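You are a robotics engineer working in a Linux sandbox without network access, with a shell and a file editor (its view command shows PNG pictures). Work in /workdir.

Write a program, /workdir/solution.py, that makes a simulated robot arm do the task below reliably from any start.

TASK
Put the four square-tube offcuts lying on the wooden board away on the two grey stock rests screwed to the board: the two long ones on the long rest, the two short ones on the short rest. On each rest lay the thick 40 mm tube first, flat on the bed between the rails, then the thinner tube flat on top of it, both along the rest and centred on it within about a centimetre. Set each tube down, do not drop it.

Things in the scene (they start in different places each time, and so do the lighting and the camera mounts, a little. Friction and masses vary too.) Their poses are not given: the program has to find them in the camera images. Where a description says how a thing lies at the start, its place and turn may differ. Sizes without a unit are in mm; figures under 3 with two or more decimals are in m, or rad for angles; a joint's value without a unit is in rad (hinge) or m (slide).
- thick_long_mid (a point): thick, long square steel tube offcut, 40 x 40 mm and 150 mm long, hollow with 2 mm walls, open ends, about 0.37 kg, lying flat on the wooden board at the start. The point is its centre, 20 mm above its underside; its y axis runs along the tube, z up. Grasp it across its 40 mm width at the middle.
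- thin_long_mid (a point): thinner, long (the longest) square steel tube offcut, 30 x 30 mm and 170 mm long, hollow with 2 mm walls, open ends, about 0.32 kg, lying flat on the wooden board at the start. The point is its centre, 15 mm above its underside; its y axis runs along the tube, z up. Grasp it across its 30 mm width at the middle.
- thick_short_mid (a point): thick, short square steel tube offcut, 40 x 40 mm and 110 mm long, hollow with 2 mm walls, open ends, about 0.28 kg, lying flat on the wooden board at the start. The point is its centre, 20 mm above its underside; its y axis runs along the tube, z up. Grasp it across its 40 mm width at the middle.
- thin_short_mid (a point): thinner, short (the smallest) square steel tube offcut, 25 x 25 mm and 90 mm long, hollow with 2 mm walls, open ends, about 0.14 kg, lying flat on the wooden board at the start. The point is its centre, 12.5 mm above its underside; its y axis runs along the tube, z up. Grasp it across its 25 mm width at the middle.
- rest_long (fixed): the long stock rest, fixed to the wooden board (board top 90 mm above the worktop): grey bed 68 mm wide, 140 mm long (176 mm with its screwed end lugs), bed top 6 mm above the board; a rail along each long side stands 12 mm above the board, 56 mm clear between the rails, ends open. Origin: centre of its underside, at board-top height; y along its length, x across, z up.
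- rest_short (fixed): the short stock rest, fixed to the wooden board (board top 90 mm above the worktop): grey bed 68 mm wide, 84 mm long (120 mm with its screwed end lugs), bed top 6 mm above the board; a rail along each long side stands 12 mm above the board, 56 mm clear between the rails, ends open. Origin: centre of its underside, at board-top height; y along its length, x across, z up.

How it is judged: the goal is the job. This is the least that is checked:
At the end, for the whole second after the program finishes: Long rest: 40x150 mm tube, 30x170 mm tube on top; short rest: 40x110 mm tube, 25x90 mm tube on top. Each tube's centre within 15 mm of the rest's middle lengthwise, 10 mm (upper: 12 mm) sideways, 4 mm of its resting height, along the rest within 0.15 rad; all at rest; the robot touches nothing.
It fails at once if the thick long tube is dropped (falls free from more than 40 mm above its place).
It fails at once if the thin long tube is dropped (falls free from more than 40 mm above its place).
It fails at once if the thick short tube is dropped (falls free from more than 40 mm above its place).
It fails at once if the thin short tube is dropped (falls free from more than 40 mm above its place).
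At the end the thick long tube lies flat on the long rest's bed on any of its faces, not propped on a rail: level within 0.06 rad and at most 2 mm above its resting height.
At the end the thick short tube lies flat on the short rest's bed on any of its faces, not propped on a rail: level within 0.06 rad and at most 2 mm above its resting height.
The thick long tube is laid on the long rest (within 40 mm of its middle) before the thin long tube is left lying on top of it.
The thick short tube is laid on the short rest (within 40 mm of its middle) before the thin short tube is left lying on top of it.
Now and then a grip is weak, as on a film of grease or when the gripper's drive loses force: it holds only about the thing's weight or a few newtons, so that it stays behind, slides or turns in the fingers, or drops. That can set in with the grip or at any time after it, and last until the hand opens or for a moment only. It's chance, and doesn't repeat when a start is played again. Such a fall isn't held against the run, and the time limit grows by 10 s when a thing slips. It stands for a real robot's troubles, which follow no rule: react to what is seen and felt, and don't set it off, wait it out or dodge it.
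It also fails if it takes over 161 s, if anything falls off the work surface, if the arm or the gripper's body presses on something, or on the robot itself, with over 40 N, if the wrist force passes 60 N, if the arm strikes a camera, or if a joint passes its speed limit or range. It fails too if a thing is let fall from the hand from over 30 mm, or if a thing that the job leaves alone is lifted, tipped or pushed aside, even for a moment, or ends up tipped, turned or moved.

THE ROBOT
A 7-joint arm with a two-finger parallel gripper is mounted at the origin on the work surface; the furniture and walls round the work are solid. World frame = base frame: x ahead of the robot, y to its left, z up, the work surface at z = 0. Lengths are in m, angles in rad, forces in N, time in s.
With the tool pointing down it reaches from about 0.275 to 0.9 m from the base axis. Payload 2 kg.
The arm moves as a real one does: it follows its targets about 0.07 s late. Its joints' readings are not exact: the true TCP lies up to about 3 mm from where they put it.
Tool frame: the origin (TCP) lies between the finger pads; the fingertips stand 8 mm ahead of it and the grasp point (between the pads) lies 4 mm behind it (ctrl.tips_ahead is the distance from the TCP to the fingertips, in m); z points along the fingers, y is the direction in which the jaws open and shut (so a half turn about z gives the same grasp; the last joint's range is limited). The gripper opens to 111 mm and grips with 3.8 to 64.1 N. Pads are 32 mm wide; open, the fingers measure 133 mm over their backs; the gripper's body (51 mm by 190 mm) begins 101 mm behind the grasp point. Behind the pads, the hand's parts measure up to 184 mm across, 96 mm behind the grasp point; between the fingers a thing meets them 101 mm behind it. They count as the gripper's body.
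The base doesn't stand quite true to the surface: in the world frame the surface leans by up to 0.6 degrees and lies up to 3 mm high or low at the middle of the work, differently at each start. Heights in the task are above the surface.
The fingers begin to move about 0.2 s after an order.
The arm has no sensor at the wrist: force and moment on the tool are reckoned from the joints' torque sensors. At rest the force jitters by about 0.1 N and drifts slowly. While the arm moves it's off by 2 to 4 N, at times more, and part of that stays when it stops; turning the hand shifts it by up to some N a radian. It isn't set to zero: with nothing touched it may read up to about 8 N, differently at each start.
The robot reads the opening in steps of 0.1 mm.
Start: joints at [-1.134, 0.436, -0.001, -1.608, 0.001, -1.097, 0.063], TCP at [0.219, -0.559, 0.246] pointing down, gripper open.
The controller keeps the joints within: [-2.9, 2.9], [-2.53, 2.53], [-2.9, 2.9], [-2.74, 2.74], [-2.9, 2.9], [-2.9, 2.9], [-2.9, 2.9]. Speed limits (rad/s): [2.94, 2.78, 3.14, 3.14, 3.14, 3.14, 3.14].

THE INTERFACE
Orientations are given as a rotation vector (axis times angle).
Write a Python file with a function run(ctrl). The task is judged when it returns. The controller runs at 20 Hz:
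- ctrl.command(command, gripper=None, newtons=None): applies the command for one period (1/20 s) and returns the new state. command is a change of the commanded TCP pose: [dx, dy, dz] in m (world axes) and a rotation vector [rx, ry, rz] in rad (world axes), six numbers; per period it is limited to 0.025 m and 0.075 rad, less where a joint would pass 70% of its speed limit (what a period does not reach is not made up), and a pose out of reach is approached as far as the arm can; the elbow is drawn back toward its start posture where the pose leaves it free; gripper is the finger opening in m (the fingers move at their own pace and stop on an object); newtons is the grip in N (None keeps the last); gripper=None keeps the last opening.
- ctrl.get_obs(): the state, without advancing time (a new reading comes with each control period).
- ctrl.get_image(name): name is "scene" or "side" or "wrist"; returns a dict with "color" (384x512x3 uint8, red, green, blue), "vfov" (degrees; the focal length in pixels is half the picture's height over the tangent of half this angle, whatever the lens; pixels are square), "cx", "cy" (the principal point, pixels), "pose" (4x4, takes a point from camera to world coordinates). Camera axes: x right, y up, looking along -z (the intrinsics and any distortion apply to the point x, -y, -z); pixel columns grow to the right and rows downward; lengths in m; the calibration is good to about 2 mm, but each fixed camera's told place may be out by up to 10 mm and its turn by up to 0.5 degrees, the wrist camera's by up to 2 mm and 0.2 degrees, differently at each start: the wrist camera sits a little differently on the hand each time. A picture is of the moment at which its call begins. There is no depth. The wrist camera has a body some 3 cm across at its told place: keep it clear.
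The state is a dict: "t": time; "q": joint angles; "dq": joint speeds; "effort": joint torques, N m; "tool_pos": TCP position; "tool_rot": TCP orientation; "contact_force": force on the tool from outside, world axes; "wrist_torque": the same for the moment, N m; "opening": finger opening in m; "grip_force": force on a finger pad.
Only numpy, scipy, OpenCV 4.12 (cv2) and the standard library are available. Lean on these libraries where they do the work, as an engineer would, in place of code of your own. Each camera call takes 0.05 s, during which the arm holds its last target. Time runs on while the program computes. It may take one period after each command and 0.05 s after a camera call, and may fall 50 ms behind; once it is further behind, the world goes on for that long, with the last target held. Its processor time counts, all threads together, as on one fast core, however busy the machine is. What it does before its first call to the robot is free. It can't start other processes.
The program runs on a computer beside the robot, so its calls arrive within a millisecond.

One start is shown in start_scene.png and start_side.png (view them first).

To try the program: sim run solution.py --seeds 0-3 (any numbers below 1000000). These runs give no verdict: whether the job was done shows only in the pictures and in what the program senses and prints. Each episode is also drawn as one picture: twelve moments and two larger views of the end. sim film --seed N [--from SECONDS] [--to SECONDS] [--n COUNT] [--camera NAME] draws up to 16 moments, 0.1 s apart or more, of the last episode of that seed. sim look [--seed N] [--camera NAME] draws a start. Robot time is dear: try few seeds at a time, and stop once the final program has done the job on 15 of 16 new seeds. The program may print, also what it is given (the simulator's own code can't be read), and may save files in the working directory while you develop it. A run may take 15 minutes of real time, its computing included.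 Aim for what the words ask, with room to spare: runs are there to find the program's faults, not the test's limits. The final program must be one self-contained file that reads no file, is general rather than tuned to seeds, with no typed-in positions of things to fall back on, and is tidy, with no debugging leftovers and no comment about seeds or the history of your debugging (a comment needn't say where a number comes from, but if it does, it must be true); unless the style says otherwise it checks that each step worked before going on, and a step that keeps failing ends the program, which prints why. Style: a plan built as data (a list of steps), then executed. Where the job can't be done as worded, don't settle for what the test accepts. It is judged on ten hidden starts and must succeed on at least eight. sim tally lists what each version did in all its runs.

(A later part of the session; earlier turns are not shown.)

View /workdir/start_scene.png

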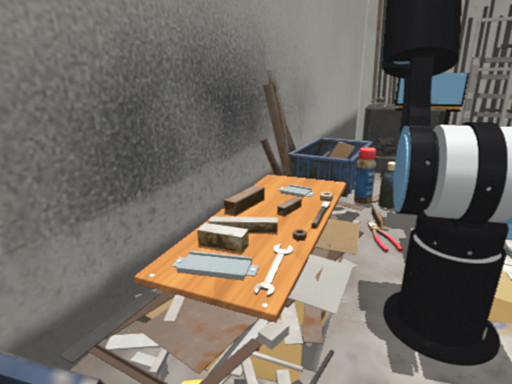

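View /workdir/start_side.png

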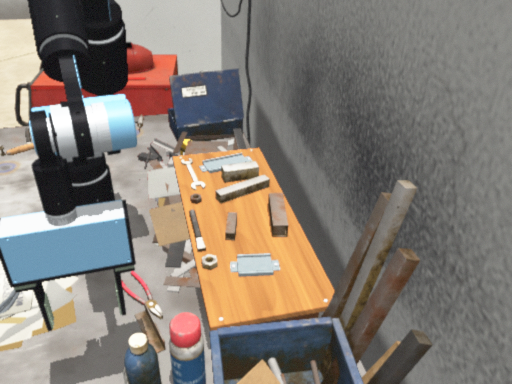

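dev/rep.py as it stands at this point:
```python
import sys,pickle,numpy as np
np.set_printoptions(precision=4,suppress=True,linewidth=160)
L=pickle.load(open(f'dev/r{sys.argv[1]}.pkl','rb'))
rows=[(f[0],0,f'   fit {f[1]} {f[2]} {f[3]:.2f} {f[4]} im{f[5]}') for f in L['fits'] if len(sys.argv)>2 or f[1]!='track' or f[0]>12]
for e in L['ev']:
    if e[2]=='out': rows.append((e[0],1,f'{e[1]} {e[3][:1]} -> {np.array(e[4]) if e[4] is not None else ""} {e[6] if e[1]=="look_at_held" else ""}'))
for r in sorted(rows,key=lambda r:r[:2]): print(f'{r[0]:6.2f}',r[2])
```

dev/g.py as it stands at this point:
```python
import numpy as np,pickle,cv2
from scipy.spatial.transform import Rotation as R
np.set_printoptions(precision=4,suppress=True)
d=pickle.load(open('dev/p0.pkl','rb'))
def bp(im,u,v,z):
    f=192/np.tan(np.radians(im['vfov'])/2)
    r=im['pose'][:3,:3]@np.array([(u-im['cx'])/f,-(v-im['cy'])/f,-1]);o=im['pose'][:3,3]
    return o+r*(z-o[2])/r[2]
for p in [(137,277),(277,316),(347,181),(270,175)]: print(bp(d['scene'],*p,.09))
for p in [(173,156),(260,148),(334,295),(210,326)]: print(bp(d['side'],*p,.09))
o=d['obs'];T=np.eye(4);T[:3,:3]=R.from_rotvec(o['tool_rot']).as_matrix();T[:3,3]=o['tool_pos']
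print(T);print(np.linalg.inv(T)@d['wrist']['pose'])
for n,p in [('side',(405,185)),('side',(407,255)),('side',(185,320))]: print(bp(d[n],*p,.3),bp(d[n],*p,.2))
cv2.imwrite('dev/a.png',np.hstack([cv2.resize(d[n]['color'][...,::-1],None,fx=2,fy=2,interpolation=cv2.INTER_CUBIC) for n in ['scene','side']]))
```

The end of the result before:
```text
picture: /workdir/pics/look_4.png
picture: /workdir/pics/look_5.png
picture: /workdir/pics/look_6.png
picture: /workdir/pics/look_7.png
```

```bash
cd /workdir; cat > dev/t2.py <<'E'
import pickle
exec(open('solution.py').read())
np.set_printoptions(precision=3,suppress=True)
d=pickle.load(open('dev/p0.pkl','rb'));fs=[l.split()[1] for l in open('dev/looks.txt')]
out=[]
for k in range(0,len(fs),2):
    ims=[dict(d[n],color=cv2.imread(f)[...,::-1]) for n,f in zip(('scene','side'),fs[k:k+2])]
    b=find_board([View(i) for i in ims]);print(b.pose[:4],round(b.width,3),round(b.length,3))
    out.append(cv2.resize(cv2.imread(fs[k+1])[130:340,160:350],None,fx=1.6,fy=1.6))
cv2.imwrite('dev/a.png',np.vstack([np.hstack(out[i:i+6]) for i in range(0,24,6)]))
E
python3 dev/t2.py
```

View /workdir/dev/a.png

```text
[ 0.436 -0.048  0.09   0.288] 0.295 0.736
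[ 0.442 -0.056  0.09   0.25 ] 0.28 0.761
[ 0.421 -0.076  0.09   0.266] 0.287 0.731
[ 0.441 -0.056  0.09   0.272] 0.29 0.718
[ 0.39  -0.006  0.09   0.248] 0.28 0.659
[ 0.418 -0.041  0.09   0.274] 0.294 0.729
[ 0.427 -0.041  0.09   0.286] 0.298 0.745
[ 0.426 -0.043  0.09   0.283] 0.289 0.721
[ 0.431 -0.064  0.09   0.273] 0.297 0.732
[ 0.403 -0.006  0.09   0.242] 0.26 0.66
[ 0.433 -0.06   0.09   0.255] 0.284 0.744
[ 0.403 -0.019  0.09   0.266] 0.281 0.675
[ 0.412 -0.034  0.09   0.248] 0.253 0.694
[ 0.406 -0.04   0.09   0.266] 0.286 0.642
[ 0.447 -0.07   0.09   0.273] 0.293 0.709
[ 0.425 -0.031  0.09   0.256] 0.266 0.687
[ 0.44  -0.043  0.09   0.249] 0.3 0.719
[ 0.388 -0.008  0.09   0.197] 0.252 0.653
[0.409 0.003 0.09  0.264] 0.279 0.676
[ 0.413 -0.014  0.09   0.242] 0.238 0.667
[ 0.401 -0.024  0.09   0.263] 0.291 0.644
[ 0.418 -0.046  0.09   0.228] 0.269 0.643
[ 0.399 -0.     0.09   0.276] 0.277 0.658
[ 0.414 -0.041  0.09   0.278] 0.275 0.676
```

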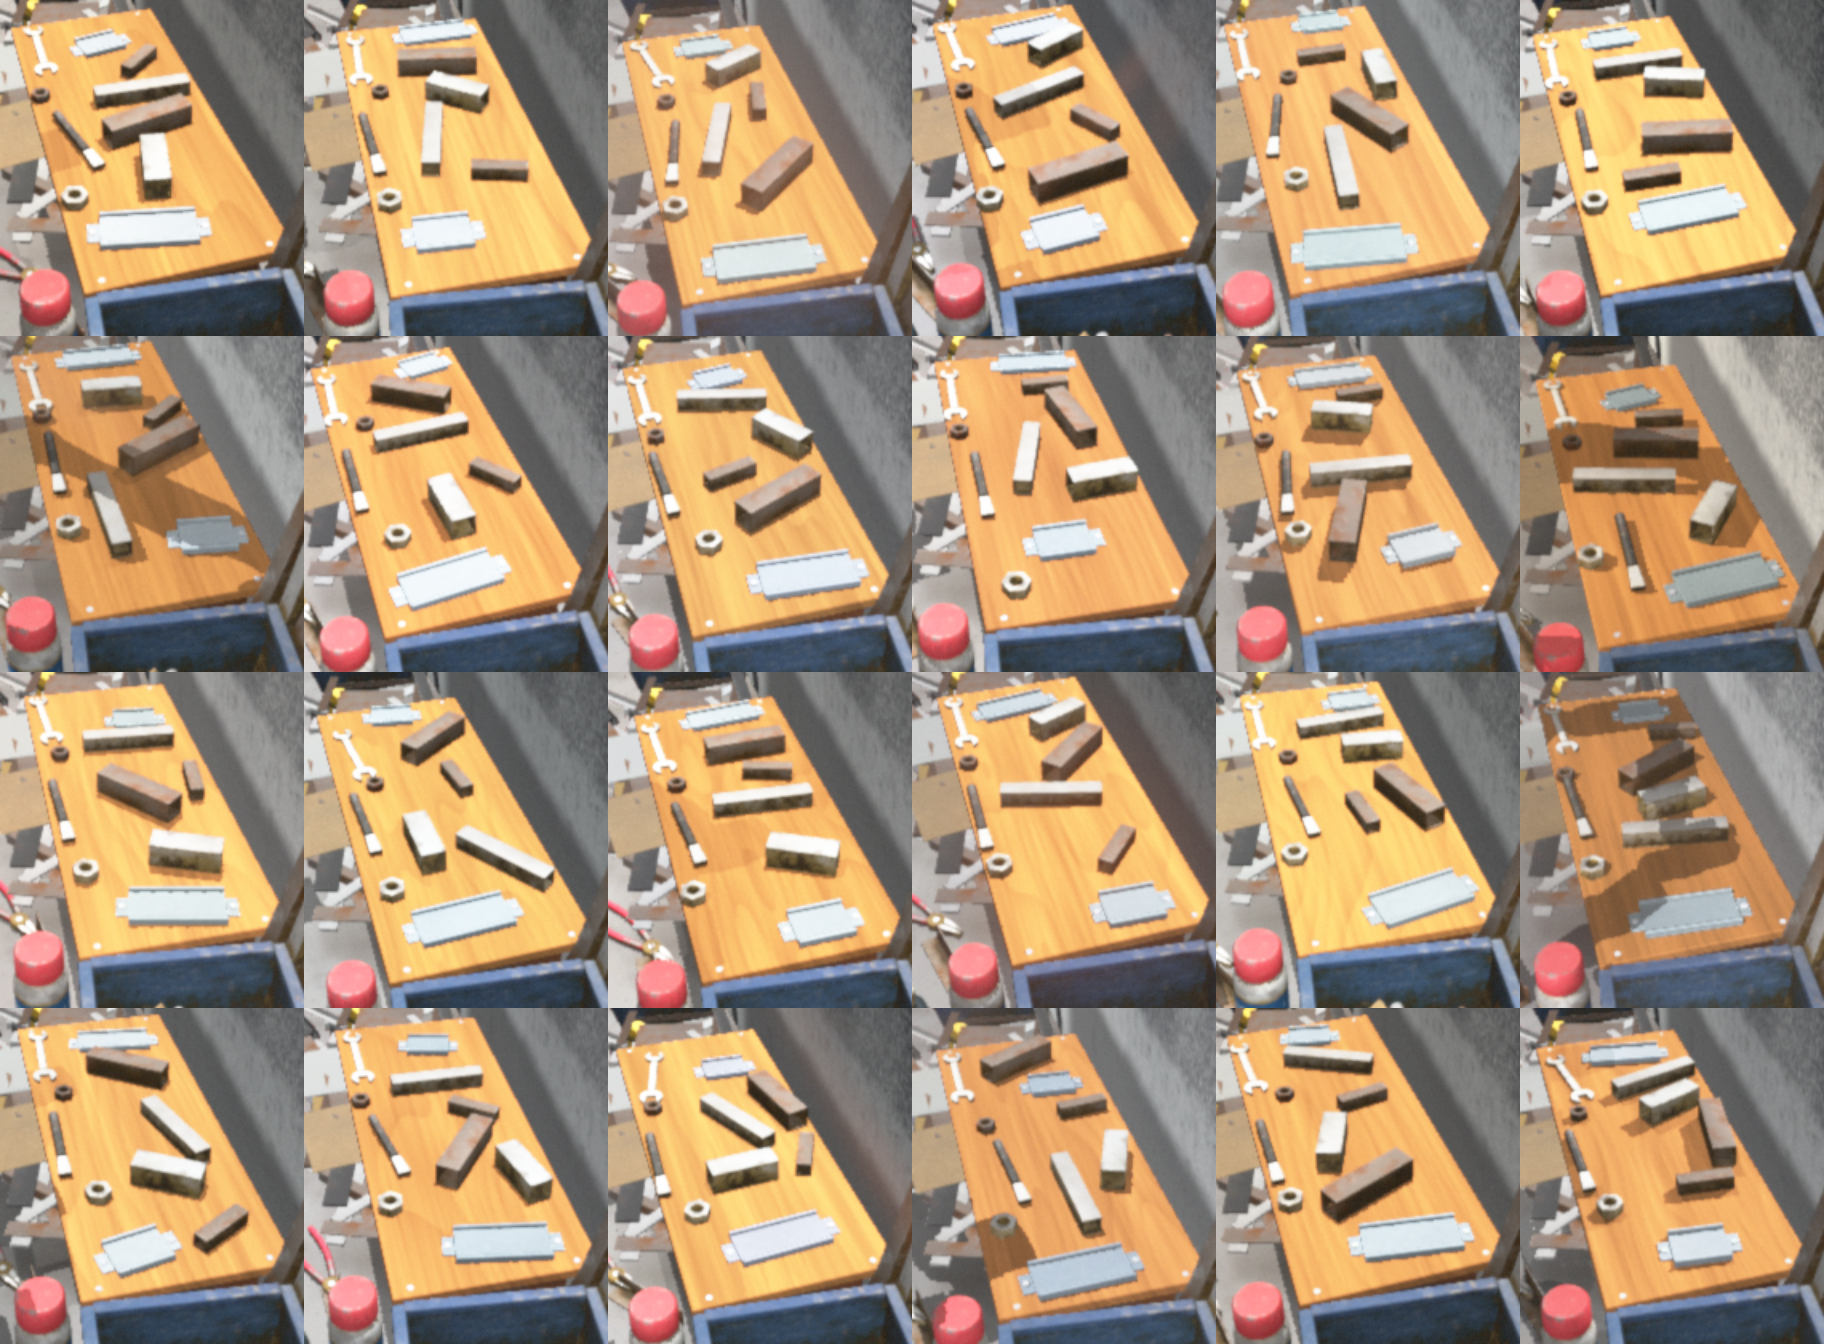

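```bash
cd /workdir; rm dev/r*.pkl; cat solution.py dev/wrap.py > devrun.py && sim run devrun.py --seeds 117,111,105,120
```

```text
seed 117: ran (108.7 s, 5.9 s of it while the program computed)
  peaks (forces smoothed over 0.04 s; joint_speed as a share of its limit): {'wrist_N': 12.41, 'joint_speed': 0.43}
  printed:
     28.3 s  thick_long is on rest_long: +1.0 mm along, -0.5 mm across, +0.6 mm up, turned -0.001 rad
     47.1 s  thick_short is on rest_short: -0.3 mm along, -0.7 mm across, +1.2 mm up, turned -0.001 rad
     60.9 s  thin_long is on thick_long: +1.0 mm along, -0.2 mm across, +0.9 mm up, turned +0.000 rad
     74.6 s  confirm(thin_short) failed: it lies -10.6 mm along, -1.7 mm across, -0.9 mm up, turned +0.007 rad
     82.7 s  pick(thin_short) failed: there is no room for the fingers beside it
     90.9 s  pick(thin_short) failed: there is no room for the fingers beside it
     99.0 s  pick(thin_short) failed: there is no room for the fingers beside it
    107.2 s  pick(thin_short) failed: there is no room for the fingers beside it
    Giving up: pick(thin_short) failed 4 times, last because there is no room for the fingers beside it.
    log 2
seed 111: ran (76.58 s, 4.18 s of it while the program computed)
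  peaks (forces smoothed over 0.04 s; joint_speed as a share of its limit): {'wrist_N': 21.84, 'joint_speed': 0.46}
  printed:
     27.7 s  thick_long is on rest_long: +1.0 mm along, +0.7 mm across, +1.8 mm up, turned +0.003 rad
     47.4 s  thick_short is on rest_short: -5.7 mm along, -0.9 mm across, +2.1 mm up, turned +0.009 rad
     61.4 s  thin_long is on thick_long: +1.2 mm along, -0.1 mm across, +1.7 mm up, turned +0.003 rad
     75.0 s  thin_short is on thick_short: -0.8 mm along, +0.4 mm across, +0.4 mm up, turned +0.004 rad
     75.0 s  all four tubes are stowed
    log 0
seed 105: ran (75.28 s, 5.38 s of it while the program computed)
  peaks (forces smoothed over 0.04 s; joint_speed as a share of its limit): {'wrist_N': 20.67, 'joint_speed': 0.29}
  printed:
     26.8 s  thick_long is on rest_long: +0.6 mm along, +1.1 mm across, +0.8 mm up, turned +0.001 rad
     44.7 s  thick_short is on rest_short: -1.0 mm along, +0.1 mm across, +0.6 mm up, turned +0.004 rad
     59.0 s  thin_long is on thick_long: +1.2 mm along, -0.3 mm across, +2.7 mm up, turned +0.002 rad
     73.8 s  thin_short is on thick_short: -0.8 mm along, -0.1 mm across, +2.9 mm up, turned +0.005 rad
     73.8 s  all four tubes are stowed
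    log 1
seed 120: ran (96.92 s, 6.08 s of it while the program computed)
  peaks (forces smoothed over 0.04 s; joint_speed as a share of its limit): {'wrist_N': 24.29, 'joint_speed': 0.55}
  printed:
     29.4 s  thick_long is on rest_long: +0.8 mm along, +0.4 mm across, +0.2 mm up, turned +0.000 rad
     47.9 s  thick_short is on rest_short: -0.6 mm along, -0.3 mm across, +1.5 mm up, turned -0.003 rad
     62.8 s  thin_long is on thick_long: +0.1 mm along, -2.0 mm across, +1.7 mm up, turned -0.001 rad
     69.9 s  lift(thin_short, thick_short) failed: it shifted 38 mm in the fingers
     95.4 s  thin_short is on thick_short: -3.7 mm along, -0.3 mm across, -0.3 mm up, turned +0.001 rad
     95.4 s  all four tubes are stowed
    log 3
seed 105 drawn, picture: /workdir/pics/film_10_105.png
seed 111 drawn, picture: /workdir/pics/film_10_111.png
seed 117 drawn, picture: /workdir/pics/film_10_117.png
seed 120 drawn, picture: /workdir/pics/film_10_120.png
4 run
```

```bash
cd /workdir; for k in 0 1 2 3; do echo == $k; python3 dev/rep.py $k | grep -v "fit track " | grep -E "held|touch" | cut -c1-170; done; python3 dev/rep.py 2 | tail -32 | head -24; python3 dev/rep.py 3 | tail -45
```

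```text
== 0
 18.44 lower_until_touch (np.float64(0.11477226168433223),) -> False 
 19.74    fit track_held thick_long 0.68 [ 0.4626  0.015   0.1973  0.0523 -0.0037  0.0006] im11
 19.74 look_at_held ('thick_long',) -> 0.0017041113438930697 [ 0.0007 -0.0004  0.0165  0.      0.      0.    ]
 22.43    fit track_held thick_long 0.67 [ 0.5817 -0.3078  0.1971  0.3902 -0.0011  0.0003] im12
 22.43 look_at_held ('thick_long',) -> 0.00018100348566229676 [ 0.0006 -0.0005  0.0164  0.     -0.      0.    ]
 24.32 lower_until_touch (np.float64(0.12643019060790406),) -> False 
 24.98 lower_until_touch (np.float64(0.11343019060790407),) -> True 
 37.84 lower_until_touch (np.float64(0.11503083497667495),) -> False 
 39.04    fit track_held thick_short 0.67 [ 0.5643 -0.1738  0.1878  1.2361  0.008  -0.0039] im19
 39.04 look_at_held ('thick_short',) -> 0.0020302075942420263 [-0.0013 -0.0002  0.017   0.      0.      0.    ]
 42.17    fit track_held thick_short 0.71 [ 0.3998  0.1984  0.179   0.5184 -0.21    0.    ] im20
 42.17 look_at_held ('thick_short',) -> 0.021496280447362764 [ 0.0002 -0.0003  0.0091  0.     -0.2087  0.    ]
 44.27 lower_until_touch (np.float64(0.13237993871510106),) -> False 
 44.77 lower_until_touch (np.float64(0.11937993871510105),) -> True 
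 53.08 lower_until_touch (np.float64(0.10827206533900065),) -> False 
 54.42    fit track_held thin_long 0.62 [ 0.4162 -0.0932  0.1946  0.0635 -0.0033  0.0011] im25
 54.42 look_at_held ('thin_long',) -> 0.002141625173077178 [-0.0003 -0.0009  0.0134  0.      0.      0.    ]
 56.66    fit track_held thin_long 0.68 [ 0.5813 -0.3073  0.197   0.3826 -0.0045  0.0007] im26
 56.66 look_at_held ('thin_long',) -> 0.002167028304325938 [-0.0006 -0.0001  0.0154  0.     -0.      0.    ]
 58.23 lower_until_touch (np.float64(0.15741279299921057),) -> False 
 58.67 lower_until_touch (np.float64(0.14441279299921056),) -> True 
 67.54 lower_until_touch (np.float64(0.10561002742649489),) -> False 
 68.94    fit track_held thin_short 0.69 [ 0.464   0.1116  0.1886  0.1486 -0.0037  0.0013] im31
 68.94 look_at_held ('thin_short',) -> 0.0033776202037514446 [ 0.0037 -0.0004  0.0089  0.     -0.      0.    ]
 70.16    fit track_held thin_short 0.62 [ 0.3966  0.1952  0.192   0.5172  0.0007 -0.0005] im32
 70.16 look_at_held ('thin_short',) -> 0.004415327982385027 [ 0.001  -0.0006  0.0124  0.      0.      0.    ]
 71.85 lower_until_touch (np.float64(0.15378478144316515),) -> False 
 72.30 lower_until_touch (np.float64(0.14078478144316514),) -> True 
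== 1
 19.27 lower_until_touch (np.float64(0.11449195782522038),) -> False 
 20.38    fit track_held thick_long 0.67 [ 0.5279 -0.114   0.1807  0.0984 -0.0054 -0.0011] im11
 20.38 look_at_held ('thick_long',) -> 0.0017761093532374596 [ 0.     -0.0017  0.0187  0.      0.      0.    ]
 21.94    fit track_held thick_long 0.68 [ 0.5317 -0.2743  0.1764  0.323   0.0046  0.0003] im12
 21.94 look_at_held ('thick_long',) -> 0.00023721950890820905 [-0.     -0.0018  0.0184  0.      0.      0.    ]
 23.64 lower_until_touch (np.float64(0.12380097697599489),) -> False 
 24.14 lower_until_touch (np.float64(0.11080097697599489),) -> True 
 36.40 lower_until_touch (np.float64(0.11437834860283738),) -> False 
 37.60    fit track_held thick_short 0.68 [ 0.5018  0.053   0.1914 -0.0358  0.0047  0.0013] im19
 37.60 look_at_held ('thick_short',) -> 0.0022225149408049835 [ 0.0009 -0.0019  0.0196  0.      0.      0.    ]
 39.58    fit track_held thick_short 0.68 [ 0.3628  0.2419  0.1874  0.3334  0.0067 -0.0005] im20
 39.58 look_at_held ('thick_short',) -> 0.0006873123341188719 [ 0.0008 -0.0018  0.0189  0.      0.      0.    ]
 41.39 lower_until_touch (np.float64(0.12456683372845623),) -> False 
 41.94 lower_until_touch (np.float64(0.11156683372845622),) -> True 
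 50.17 lower_until_touch (np.float64(0.10919905612115482),) -> False 
 51.52    fit track_held thin_long 0.70 [ 0.4301  0.125   0.1937  0.2999 -0.0036  0.0014] im25
 51.52 look_at_held ('thin_long',) -> 0.00240977666226391 [ 0.001  -0.0021  0.0143  0.     -0.      0.    ]
 54.65    fit track_held thin_long 0.65 [ 0.5317 -0.2741  0.1971  0.3178  0.0007  0.001 ] im26
 54.65 look_at_held ('thin_long',) -> 0.004325673519378698 [ 0.0008 -0.0015  0.0186  0.      0.      0.    ]
 56.19 lower_until_touch (np.float64(0.15360978002632222),) -> False 
 56.29 lower_until_touch (np.float64(0.1406097800263222),) -> True 
 64.08 lower_until_touch (np.float64(0.10684385209135702),) -> False 
 65.47    fit track_held thin_short 0.67 [ 0.4776 -0.2101  0.1895  0.2705 -0.0016 -0.0006] im31
 65.47 look_at_held ('thin_short',) -> 0.0029432530543217106 [ 0.0028 -0.0016  0.0095  0.      0.      0.    ]
 68.91    fit track_held thin_short 0.66 [ 0.36    0.2413  0.1899  0.3341 -0.0026 -0.0005] im32
 68.91 look_at_held ('thin_short',) -> 0.0031334587153234207 [-0.0003 -0.0016  0.0102  0.     -0.      0.    ]
 70.42 lower_until_touch (np.float64(0.15827031911169268),) -> False 
 71.12 lower_until_touch (np.float64(0.14527031911169266),) -> True 
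== 2
 18.82 lower_until_touch (np.float64(0.11118217580037927),) -> False 
 20.12    fit track_held thick_long 0.66 [ 0.4649  0.014   0.195   0.8197 -0.0046 -0.0017] im11
 20.12 look_at_held ('thick_long',) -> 0.000796187354362468 [ 0.0005  0.      0.0169  0.     -0.      0.    ]
 22.95    fit track_held thick_long 0.68 [ 0.5353 -0.34    0.1952  0.252  -0.0019  0.0009] im12
 22.95 look_at_held ('thick_long',) -> 0.0004832006758615418 [ 0.0004 -0.      0.0173  0.     -0.      0.    ]
 24.88 lower_until_touch (np.float64(0.1202747048970447),) -> False 
 25.63 lower_until_touch (np.float64(0.10727470489704469),) -> True 
 38.24 lower_until_touch (np.float64(0.11157762524281763),) -> False 
 39.39    fit track_held thick_short 0.69 [ 0.4963 -0.0841  0.1809  0.4949 -0.0043 -0.0022] im19
 39.39 look_at_held ('thick_short',) -> 0.0012866905412095935 [-0.0006 -0.0001  0.0168  0.      0.      0.    ]
 41.98    fit track_held thick_short 0.69 [ 0.4152  0.2364  0.1806  0.264   0.0009 -0.0005] im20
 41.98 look_at_held ('thick_short',) -> 0.0004640117931933444 [-0.0005 -0.0003  0.0172  0.      0.      0.    ]
 43.71 lower_until_touch (np.float64(0.12480663514674539),) -> False 
 44.36 lower_until_touch (np.float64(0.11180663514674538),) -> True 
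 53.25 lower_until_touch (np.float64(0.10416238090609399),) -> False 
 54.60    fit track_held thin_long 0.60 [ 0.5053 -0.1693  0.1883  0.1563 -0.0034  0.0005] im25
 54.60 look_at_held ('thin_long',) -> 0.0020458434167853565 [-0.0006 -0.0006  0.0132  0.      0.      0.    ]
 56.22    fit track_held thin_long 0.68 [ 0.5354 -0.3391  0.1921  0.2436 -0.0033  0.0005] im26
 56.22 look_at_held ('thin_long',) -> 0.0030395231976093054 [-0.0007  0.0001  0.0161  0.     -0.      0.    ]
 57.76 lower_until_touch (np.float64(0.15148660971525654),) -> False 
 58.21 lower_until_touch (np.float64(0.13848660971525653),) -> True 
 67.34 lower_until_touch (np.float64(0.10364755359981526),) -> False 
 68.74    fit track_held thin_short 0.70 [ 0.4878  0.1487  0.1889  0.1268 -0.0059  0.0014] im31
 68.74 look_at_held ('thin_short',) -> 0.0036322100971190674 [ 0.004  -0.0002  0.0089  0.     -0.      0.    ]
 69.97    fit track_held thin_short 0.69 [ 0.4197  0.2364  0.1809  0.2566 -0.3791 -0.0003] im32
 69.97 look_at_held ('thin_short',) -> 0.02836507997286603 [ 0.0085 -0.0005  0.0009  0.     -0.3777  0.    ]
 71.37 lower_until_touch (np.float64(0.16936218431567018),) -> False 
 71.92 lower_until_touch (np.float64(0.15636218431567017),) -> True 
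== 3
 20.09 lower_until_touch (np.float64(0.10765458818532479),) -> False 
 21.39    fit track_held thick_long 0.69 [ 0.5321  0.0419  0.1935 -1.0297 -0.0027  0.0028] im11
 21.39 look_at_held ('thick_long',) -> 0.0011861946320653736 [ 0.0003  0.001   0.0181  0.     -0.      0.    ]
 24.13    fit track_held thick_long 0.69 [ 0.5371 -0.303   0.1918  0.3805 -0.0005 -0.0004] im12
 24.13 look_at_held ('thick_long',) -> 0.00032505621829441114 [0.0002 0.0011 0.0178 0.     0.     0.    ]
 26.02 lower_until_touch (np.float64(0.1195906183106405),) -> False 
 26.68 lower_until_touch (np.float64(0.10659061831064048),) -> True 
 38.97 lower_until_touch (np.float64(0.10836046441845844),) -> False 
 40.17    fit track_held thick_short 0.68 [ 0.4758 -0.163   0.186   0.3667  0.0069 -0.002 ] im19
 40.17 look_at_held ('thick_short',) -> 0.002273234845659695 [-0.0007  0.0008  0.0198  0.      0.      0.    ]
 42.86    fit track_held thick_short 0.69 [ 0.4277  0.1832  0.1817  0.2529  0.0066 -0.0004] im20
 42.86 look_at_held ('thick_short',) -> 0.0009249549067030233 [-0.0008  0.001   0.0189  0.      0.      0.    ]
 44.64 lower_until_touch (np.float64(0.11727250573146143),) -> False 
 45.24 lower_until_touch (np.float64(0.10427250573146143),) -> True 
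 53.80 lower_until_touch (np.float64(0.10286975647400116),) -> False 
 55.15    fit track_held thin_long 0.66 [ 0.4617 -0.0188  0.1862 -0.8124 -0.0687  0.0016] im25
 55.15 look_at_held ('thin_long',) -> 0.009113066391357684 [ 0.0003  0.001   0.0116  0.     -0.0653  0.    ]
 57.66    fit track_held thin_long 0.66 [ 0.5379 -0.3021  0.1905  0.3665 -0.0046 -0.0003] im26
 57.66 look_at_held ('thin_long',) -> 0.00260452979480789 [ 0.0013  0.0016  0.0135  0.     -0.0686  0.    ]
 59.22 lower_until_touch (np.float64(0.15400968528378364),) -> False 
 60.07 lower_until_touch (np.float64(0.14100968528378363),) -> True 
 68.49 lower_until_touch (np.float64(0.09982859507284145),) -> False 
 69.89    fit track_held thin_short 0.72 [ 0.5763 -0.1036  0.1701  1.4645 -0.4677 -0.0011] im31
 69.89 look_at_held ('thin_short',) -> 0.03770471110292665 [ 0.0053  0.001  -0.0042  0.     -0.4663  0.    ]
 74.08 lower_until_touch (0.09,) -> True 
 86.72 lower_until_touch (np.float64(0.09972426219622715),) -> False 
 88.12    fit track_held thin_short 0.64 [ 0.5752 -0.1063  0.1844  1.4759 -0.0006 -0.0013] im38
 88.12 look_at_held ('thin_short',) -> 0.0021626929279429815 [0.0024 0.0009 0.0101 0.     0.     0.    ]
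 90.71    fit track_held thin_short 0.67 [ 0.4279  0.1834  0.1849  0.2564 -0.0004 -0.0002] im39
 90.71 look_at_held ('thin_short',) -> 0.0015777683046162023 [0.0026 0.0009 0.0116 0.     0.     0.    ]
 92.17 lower_until_touch (np.float64(0.1495137574355677),) -> False 
 92.78 lower_until_touch (np.float64(0.13651375743556768),) -> True 
 71.92 lower_until_touch (np.float64(0.15636218431567017),) -> True 
 72.42 set_down ('thin_short',) ->  
 74.57    fit track thin_short 0.85 [0.4049 0.2331 0.1612 0.2721 0.0005 0.0038] im34
 74.57 empty_hand () ->  
 79.13    fit track thick_long 0.54 [ 0.5273 -0.343   0.1604  0.2574  0.0004  0.0011] im38
 79.13    fit track thick_short 0.79 [0.4127 0.2356 0.1474 0.2647 0.0002 0.0152] im38
 79.13    fit track thin_long 0.86 [ 0.5377 -0.3376  0.164   0.2533 -0.0004 -0.0031] im38
 79.13    fit track thin_short 0.79 [0.4036 0.2341 0.1608 0.2761 0.0018 0.0017] im38
 79.13 resurvey () ->  
 82.67    fit track thin_short 0.85 [ 0.405   0.2331  0.1619  0.271  -0.0007  0.0041] im40
 82.67 empty_hand () ->  
 87.26    fit track thick_long 0.53 [ 0.5273 -0.343   0.1601  0.2547 -0.001   0.0004] im44
 87.26    fit track thick_short 0.80 [ 0.4127  0.2355  0.1479  0.266  -0.0013  0.0132] im44
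 87.26    fit track thin_long 0.86 [ 0.5377 -0.3375  0.164   0.2534  0.0002 -0.0024] im44
 87.26    fit track thin_short 0.78 [ 0.4037  0.2341  0.1615  0.2736 -0.0004  0.0044] im44
 87.26 resurvey () ->  
 90.88    fit track thin_short 0.86 [0.405  0.2331 0.1616 0.2709 0.0005 0.0035] im46
 90.88 empty_hand () ->  
 95.44    fit track thick_long 0.53 [ 0.524  -0.349   0.1397  0.2745 -0.0007  0.0002] im50
 95.44    fit track thick_short 0.78 [0.4127 0.2355 0.1478 0.2659 0.0001 0.0131] im50
 95.44    fit track thin_long 0.87 [ 0.5377 -0.3376  0.1638  0.2529  0.0011 -0.0023] im50
 95.44    fit track thin_short 0.78 [ 0.4037  0.2341  0.1613  0.2731 -0.0014  0.0015] im50
 95.44 resurvey () ->  
 98.95    fit track thin_short 0.85 [ 0.4051  0.233   0.162   0.2708 -0.001   0.0043] im52
 47.94    fit track thick_short 0.84 [ 0.427   0.1839  0.1326  0.2519 -0.0001  0.0087] im22
 47.94 confirm ('thick_short',) ->  
 50.38    fit track thin_long 0.86 [ 0.4601 -0.0188  0.1179 -0.8084  0.0002  0.0135] im24
 50.38 choose_grasp ('thin_long',) -> [0.    0.023 0.01  0.012] 
 53.80 lower_until_touch (np.float64(0.10286975647400116),) -> False 
 54.30 pick ('thin_long',) ->  
 55.15    fit track_held thin_long 0.66 [ 0.4617 -0.0188  0.1862 -0.8124 -0.0687  0.0016] im25
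 55.15 look_at_held ('thin_long',) -> 0.009113066391357684 [ 0.0003  0.001   0.0116  0.     -0.0653  0.    ]
 55.15 lift ('thin_long',) ->  
 57.66    fit track_held thin_long 0.66 [ 0.5379 -0.3021  0.1905  0.3665 -0.0046 -0.0003] im26
 57.66 look_at_held ('thin_long',) -> 0.00260452979480789 [ 0.0013  0.0016  0.0135  0.     -0.0686  0.    ]
 57.66 carry ('thin_long',) ->  
 59.22 lower_until_touch (np.float64(0.15400968528378364),) -> False 
 60.07 lower_until_touch (np.float64(0.14100968528378363),) -> True 
 60.57 set_down ('thin_long',) ->  
 62.77    fit track thin_long 0.87 [ 0.5378 -0.3049  0.1641  0.3795  0.001  -0.002 ] im28
 62.77 confirm ('thin_long',) ->  
 65.28    fit track thin_short 0.83 [ 0.5763 -0.1085  0.1098  1.4821  0.0003  0.0004] im30
 65.28 choose_grasp ('thin_short',) -> [0.    0.018 0.01  0.012] 
 68.49 lower_until_touch (np.float64(0.09982859507284145),) -> False 
 68.99 pick ('thin_short',) ->  
 69.89    fit track_held thin_short 0.72 [ 0.5763 -0.1036  0.1701  1.4645 -0.4677 -0.0011] im31
 69.89 look_at_held ('thin_short',) -> 0.03770471110292665 [ 0.0053  0.001  -0.0042  0.     -0.4663  0.    ]
 74.08 lower_until_touch (0.09,) -> True 
 74.58 empty_hand () ->  
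 80.33    fit track thick_long 0.51 [ 0.549  -0.2971  0.1427  0.3232 -0.003   0.0018] im35
 80.33    fit track thick_short 0.88 [ 0.4258  0.1845  0.1364  0.2548 -0.0011  0.0053] im35
 80.33    fit track thin_long 0.82 [ 0.5389 -0.3027  0.1644  0.3796 -0.0012 -0.0026] im35
 80.33    fit track thin_short 0.85 [ 0.577  -0.1054  0.1093  1.4794  0.001  -0.0046] im35
 80.33 resurvey () ->  
 83.47    fit track thin_short 0.86 [ 0.5753 -0.1081  0.1097  1.4786  0.0002  0.0006] im37
 83.47 choose_grasp ('thin_short',) -> [0.    0.018 0.01  0.012] 
 86.72 lower_until_touch (np.float64(0.09972426219622715),) -> False 
 87.22 pick ('thin_short',) ->  
 88.12    fit track_held thin_short 0.64 [ 0.5752 -0.1063  0.1844  1.4759 -0.0006 -0.0013] im38
 88.12 look_at_held ('thin_short',) -> 0.0021626929279429815 [0.0024 0.0009 0.0101 0.     0.     0.    ]
 88.12 lift ('thin_short',) ->  
 90.71    fit track_held thin_short 0.67 [ 0.4279  0.1834  0.1849  0.2564 -0.0004 -0.0002] im39
 90.71 look_at_held ('thin_short',) -> 0.0015777683046162023 [0.0026 0.0009 0.0116 0.     0.     0.    ]
 90.71 carry ('thin_short',) ->  
 92.17 lower_until_touch (np.float64(0.1495137574355677),) -> False 
 92.78 lower_until_touch (np.float64(0.13651375743556768),) -> True 
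 93.28 set_down ('thin_short',) ->  
 95.42    fit track thin_short 0.79 [0.424  0.1831 0.1558 0.2555 0.0014 0.0024] im41
 95.42 confirm ('thin_short',) ->
```

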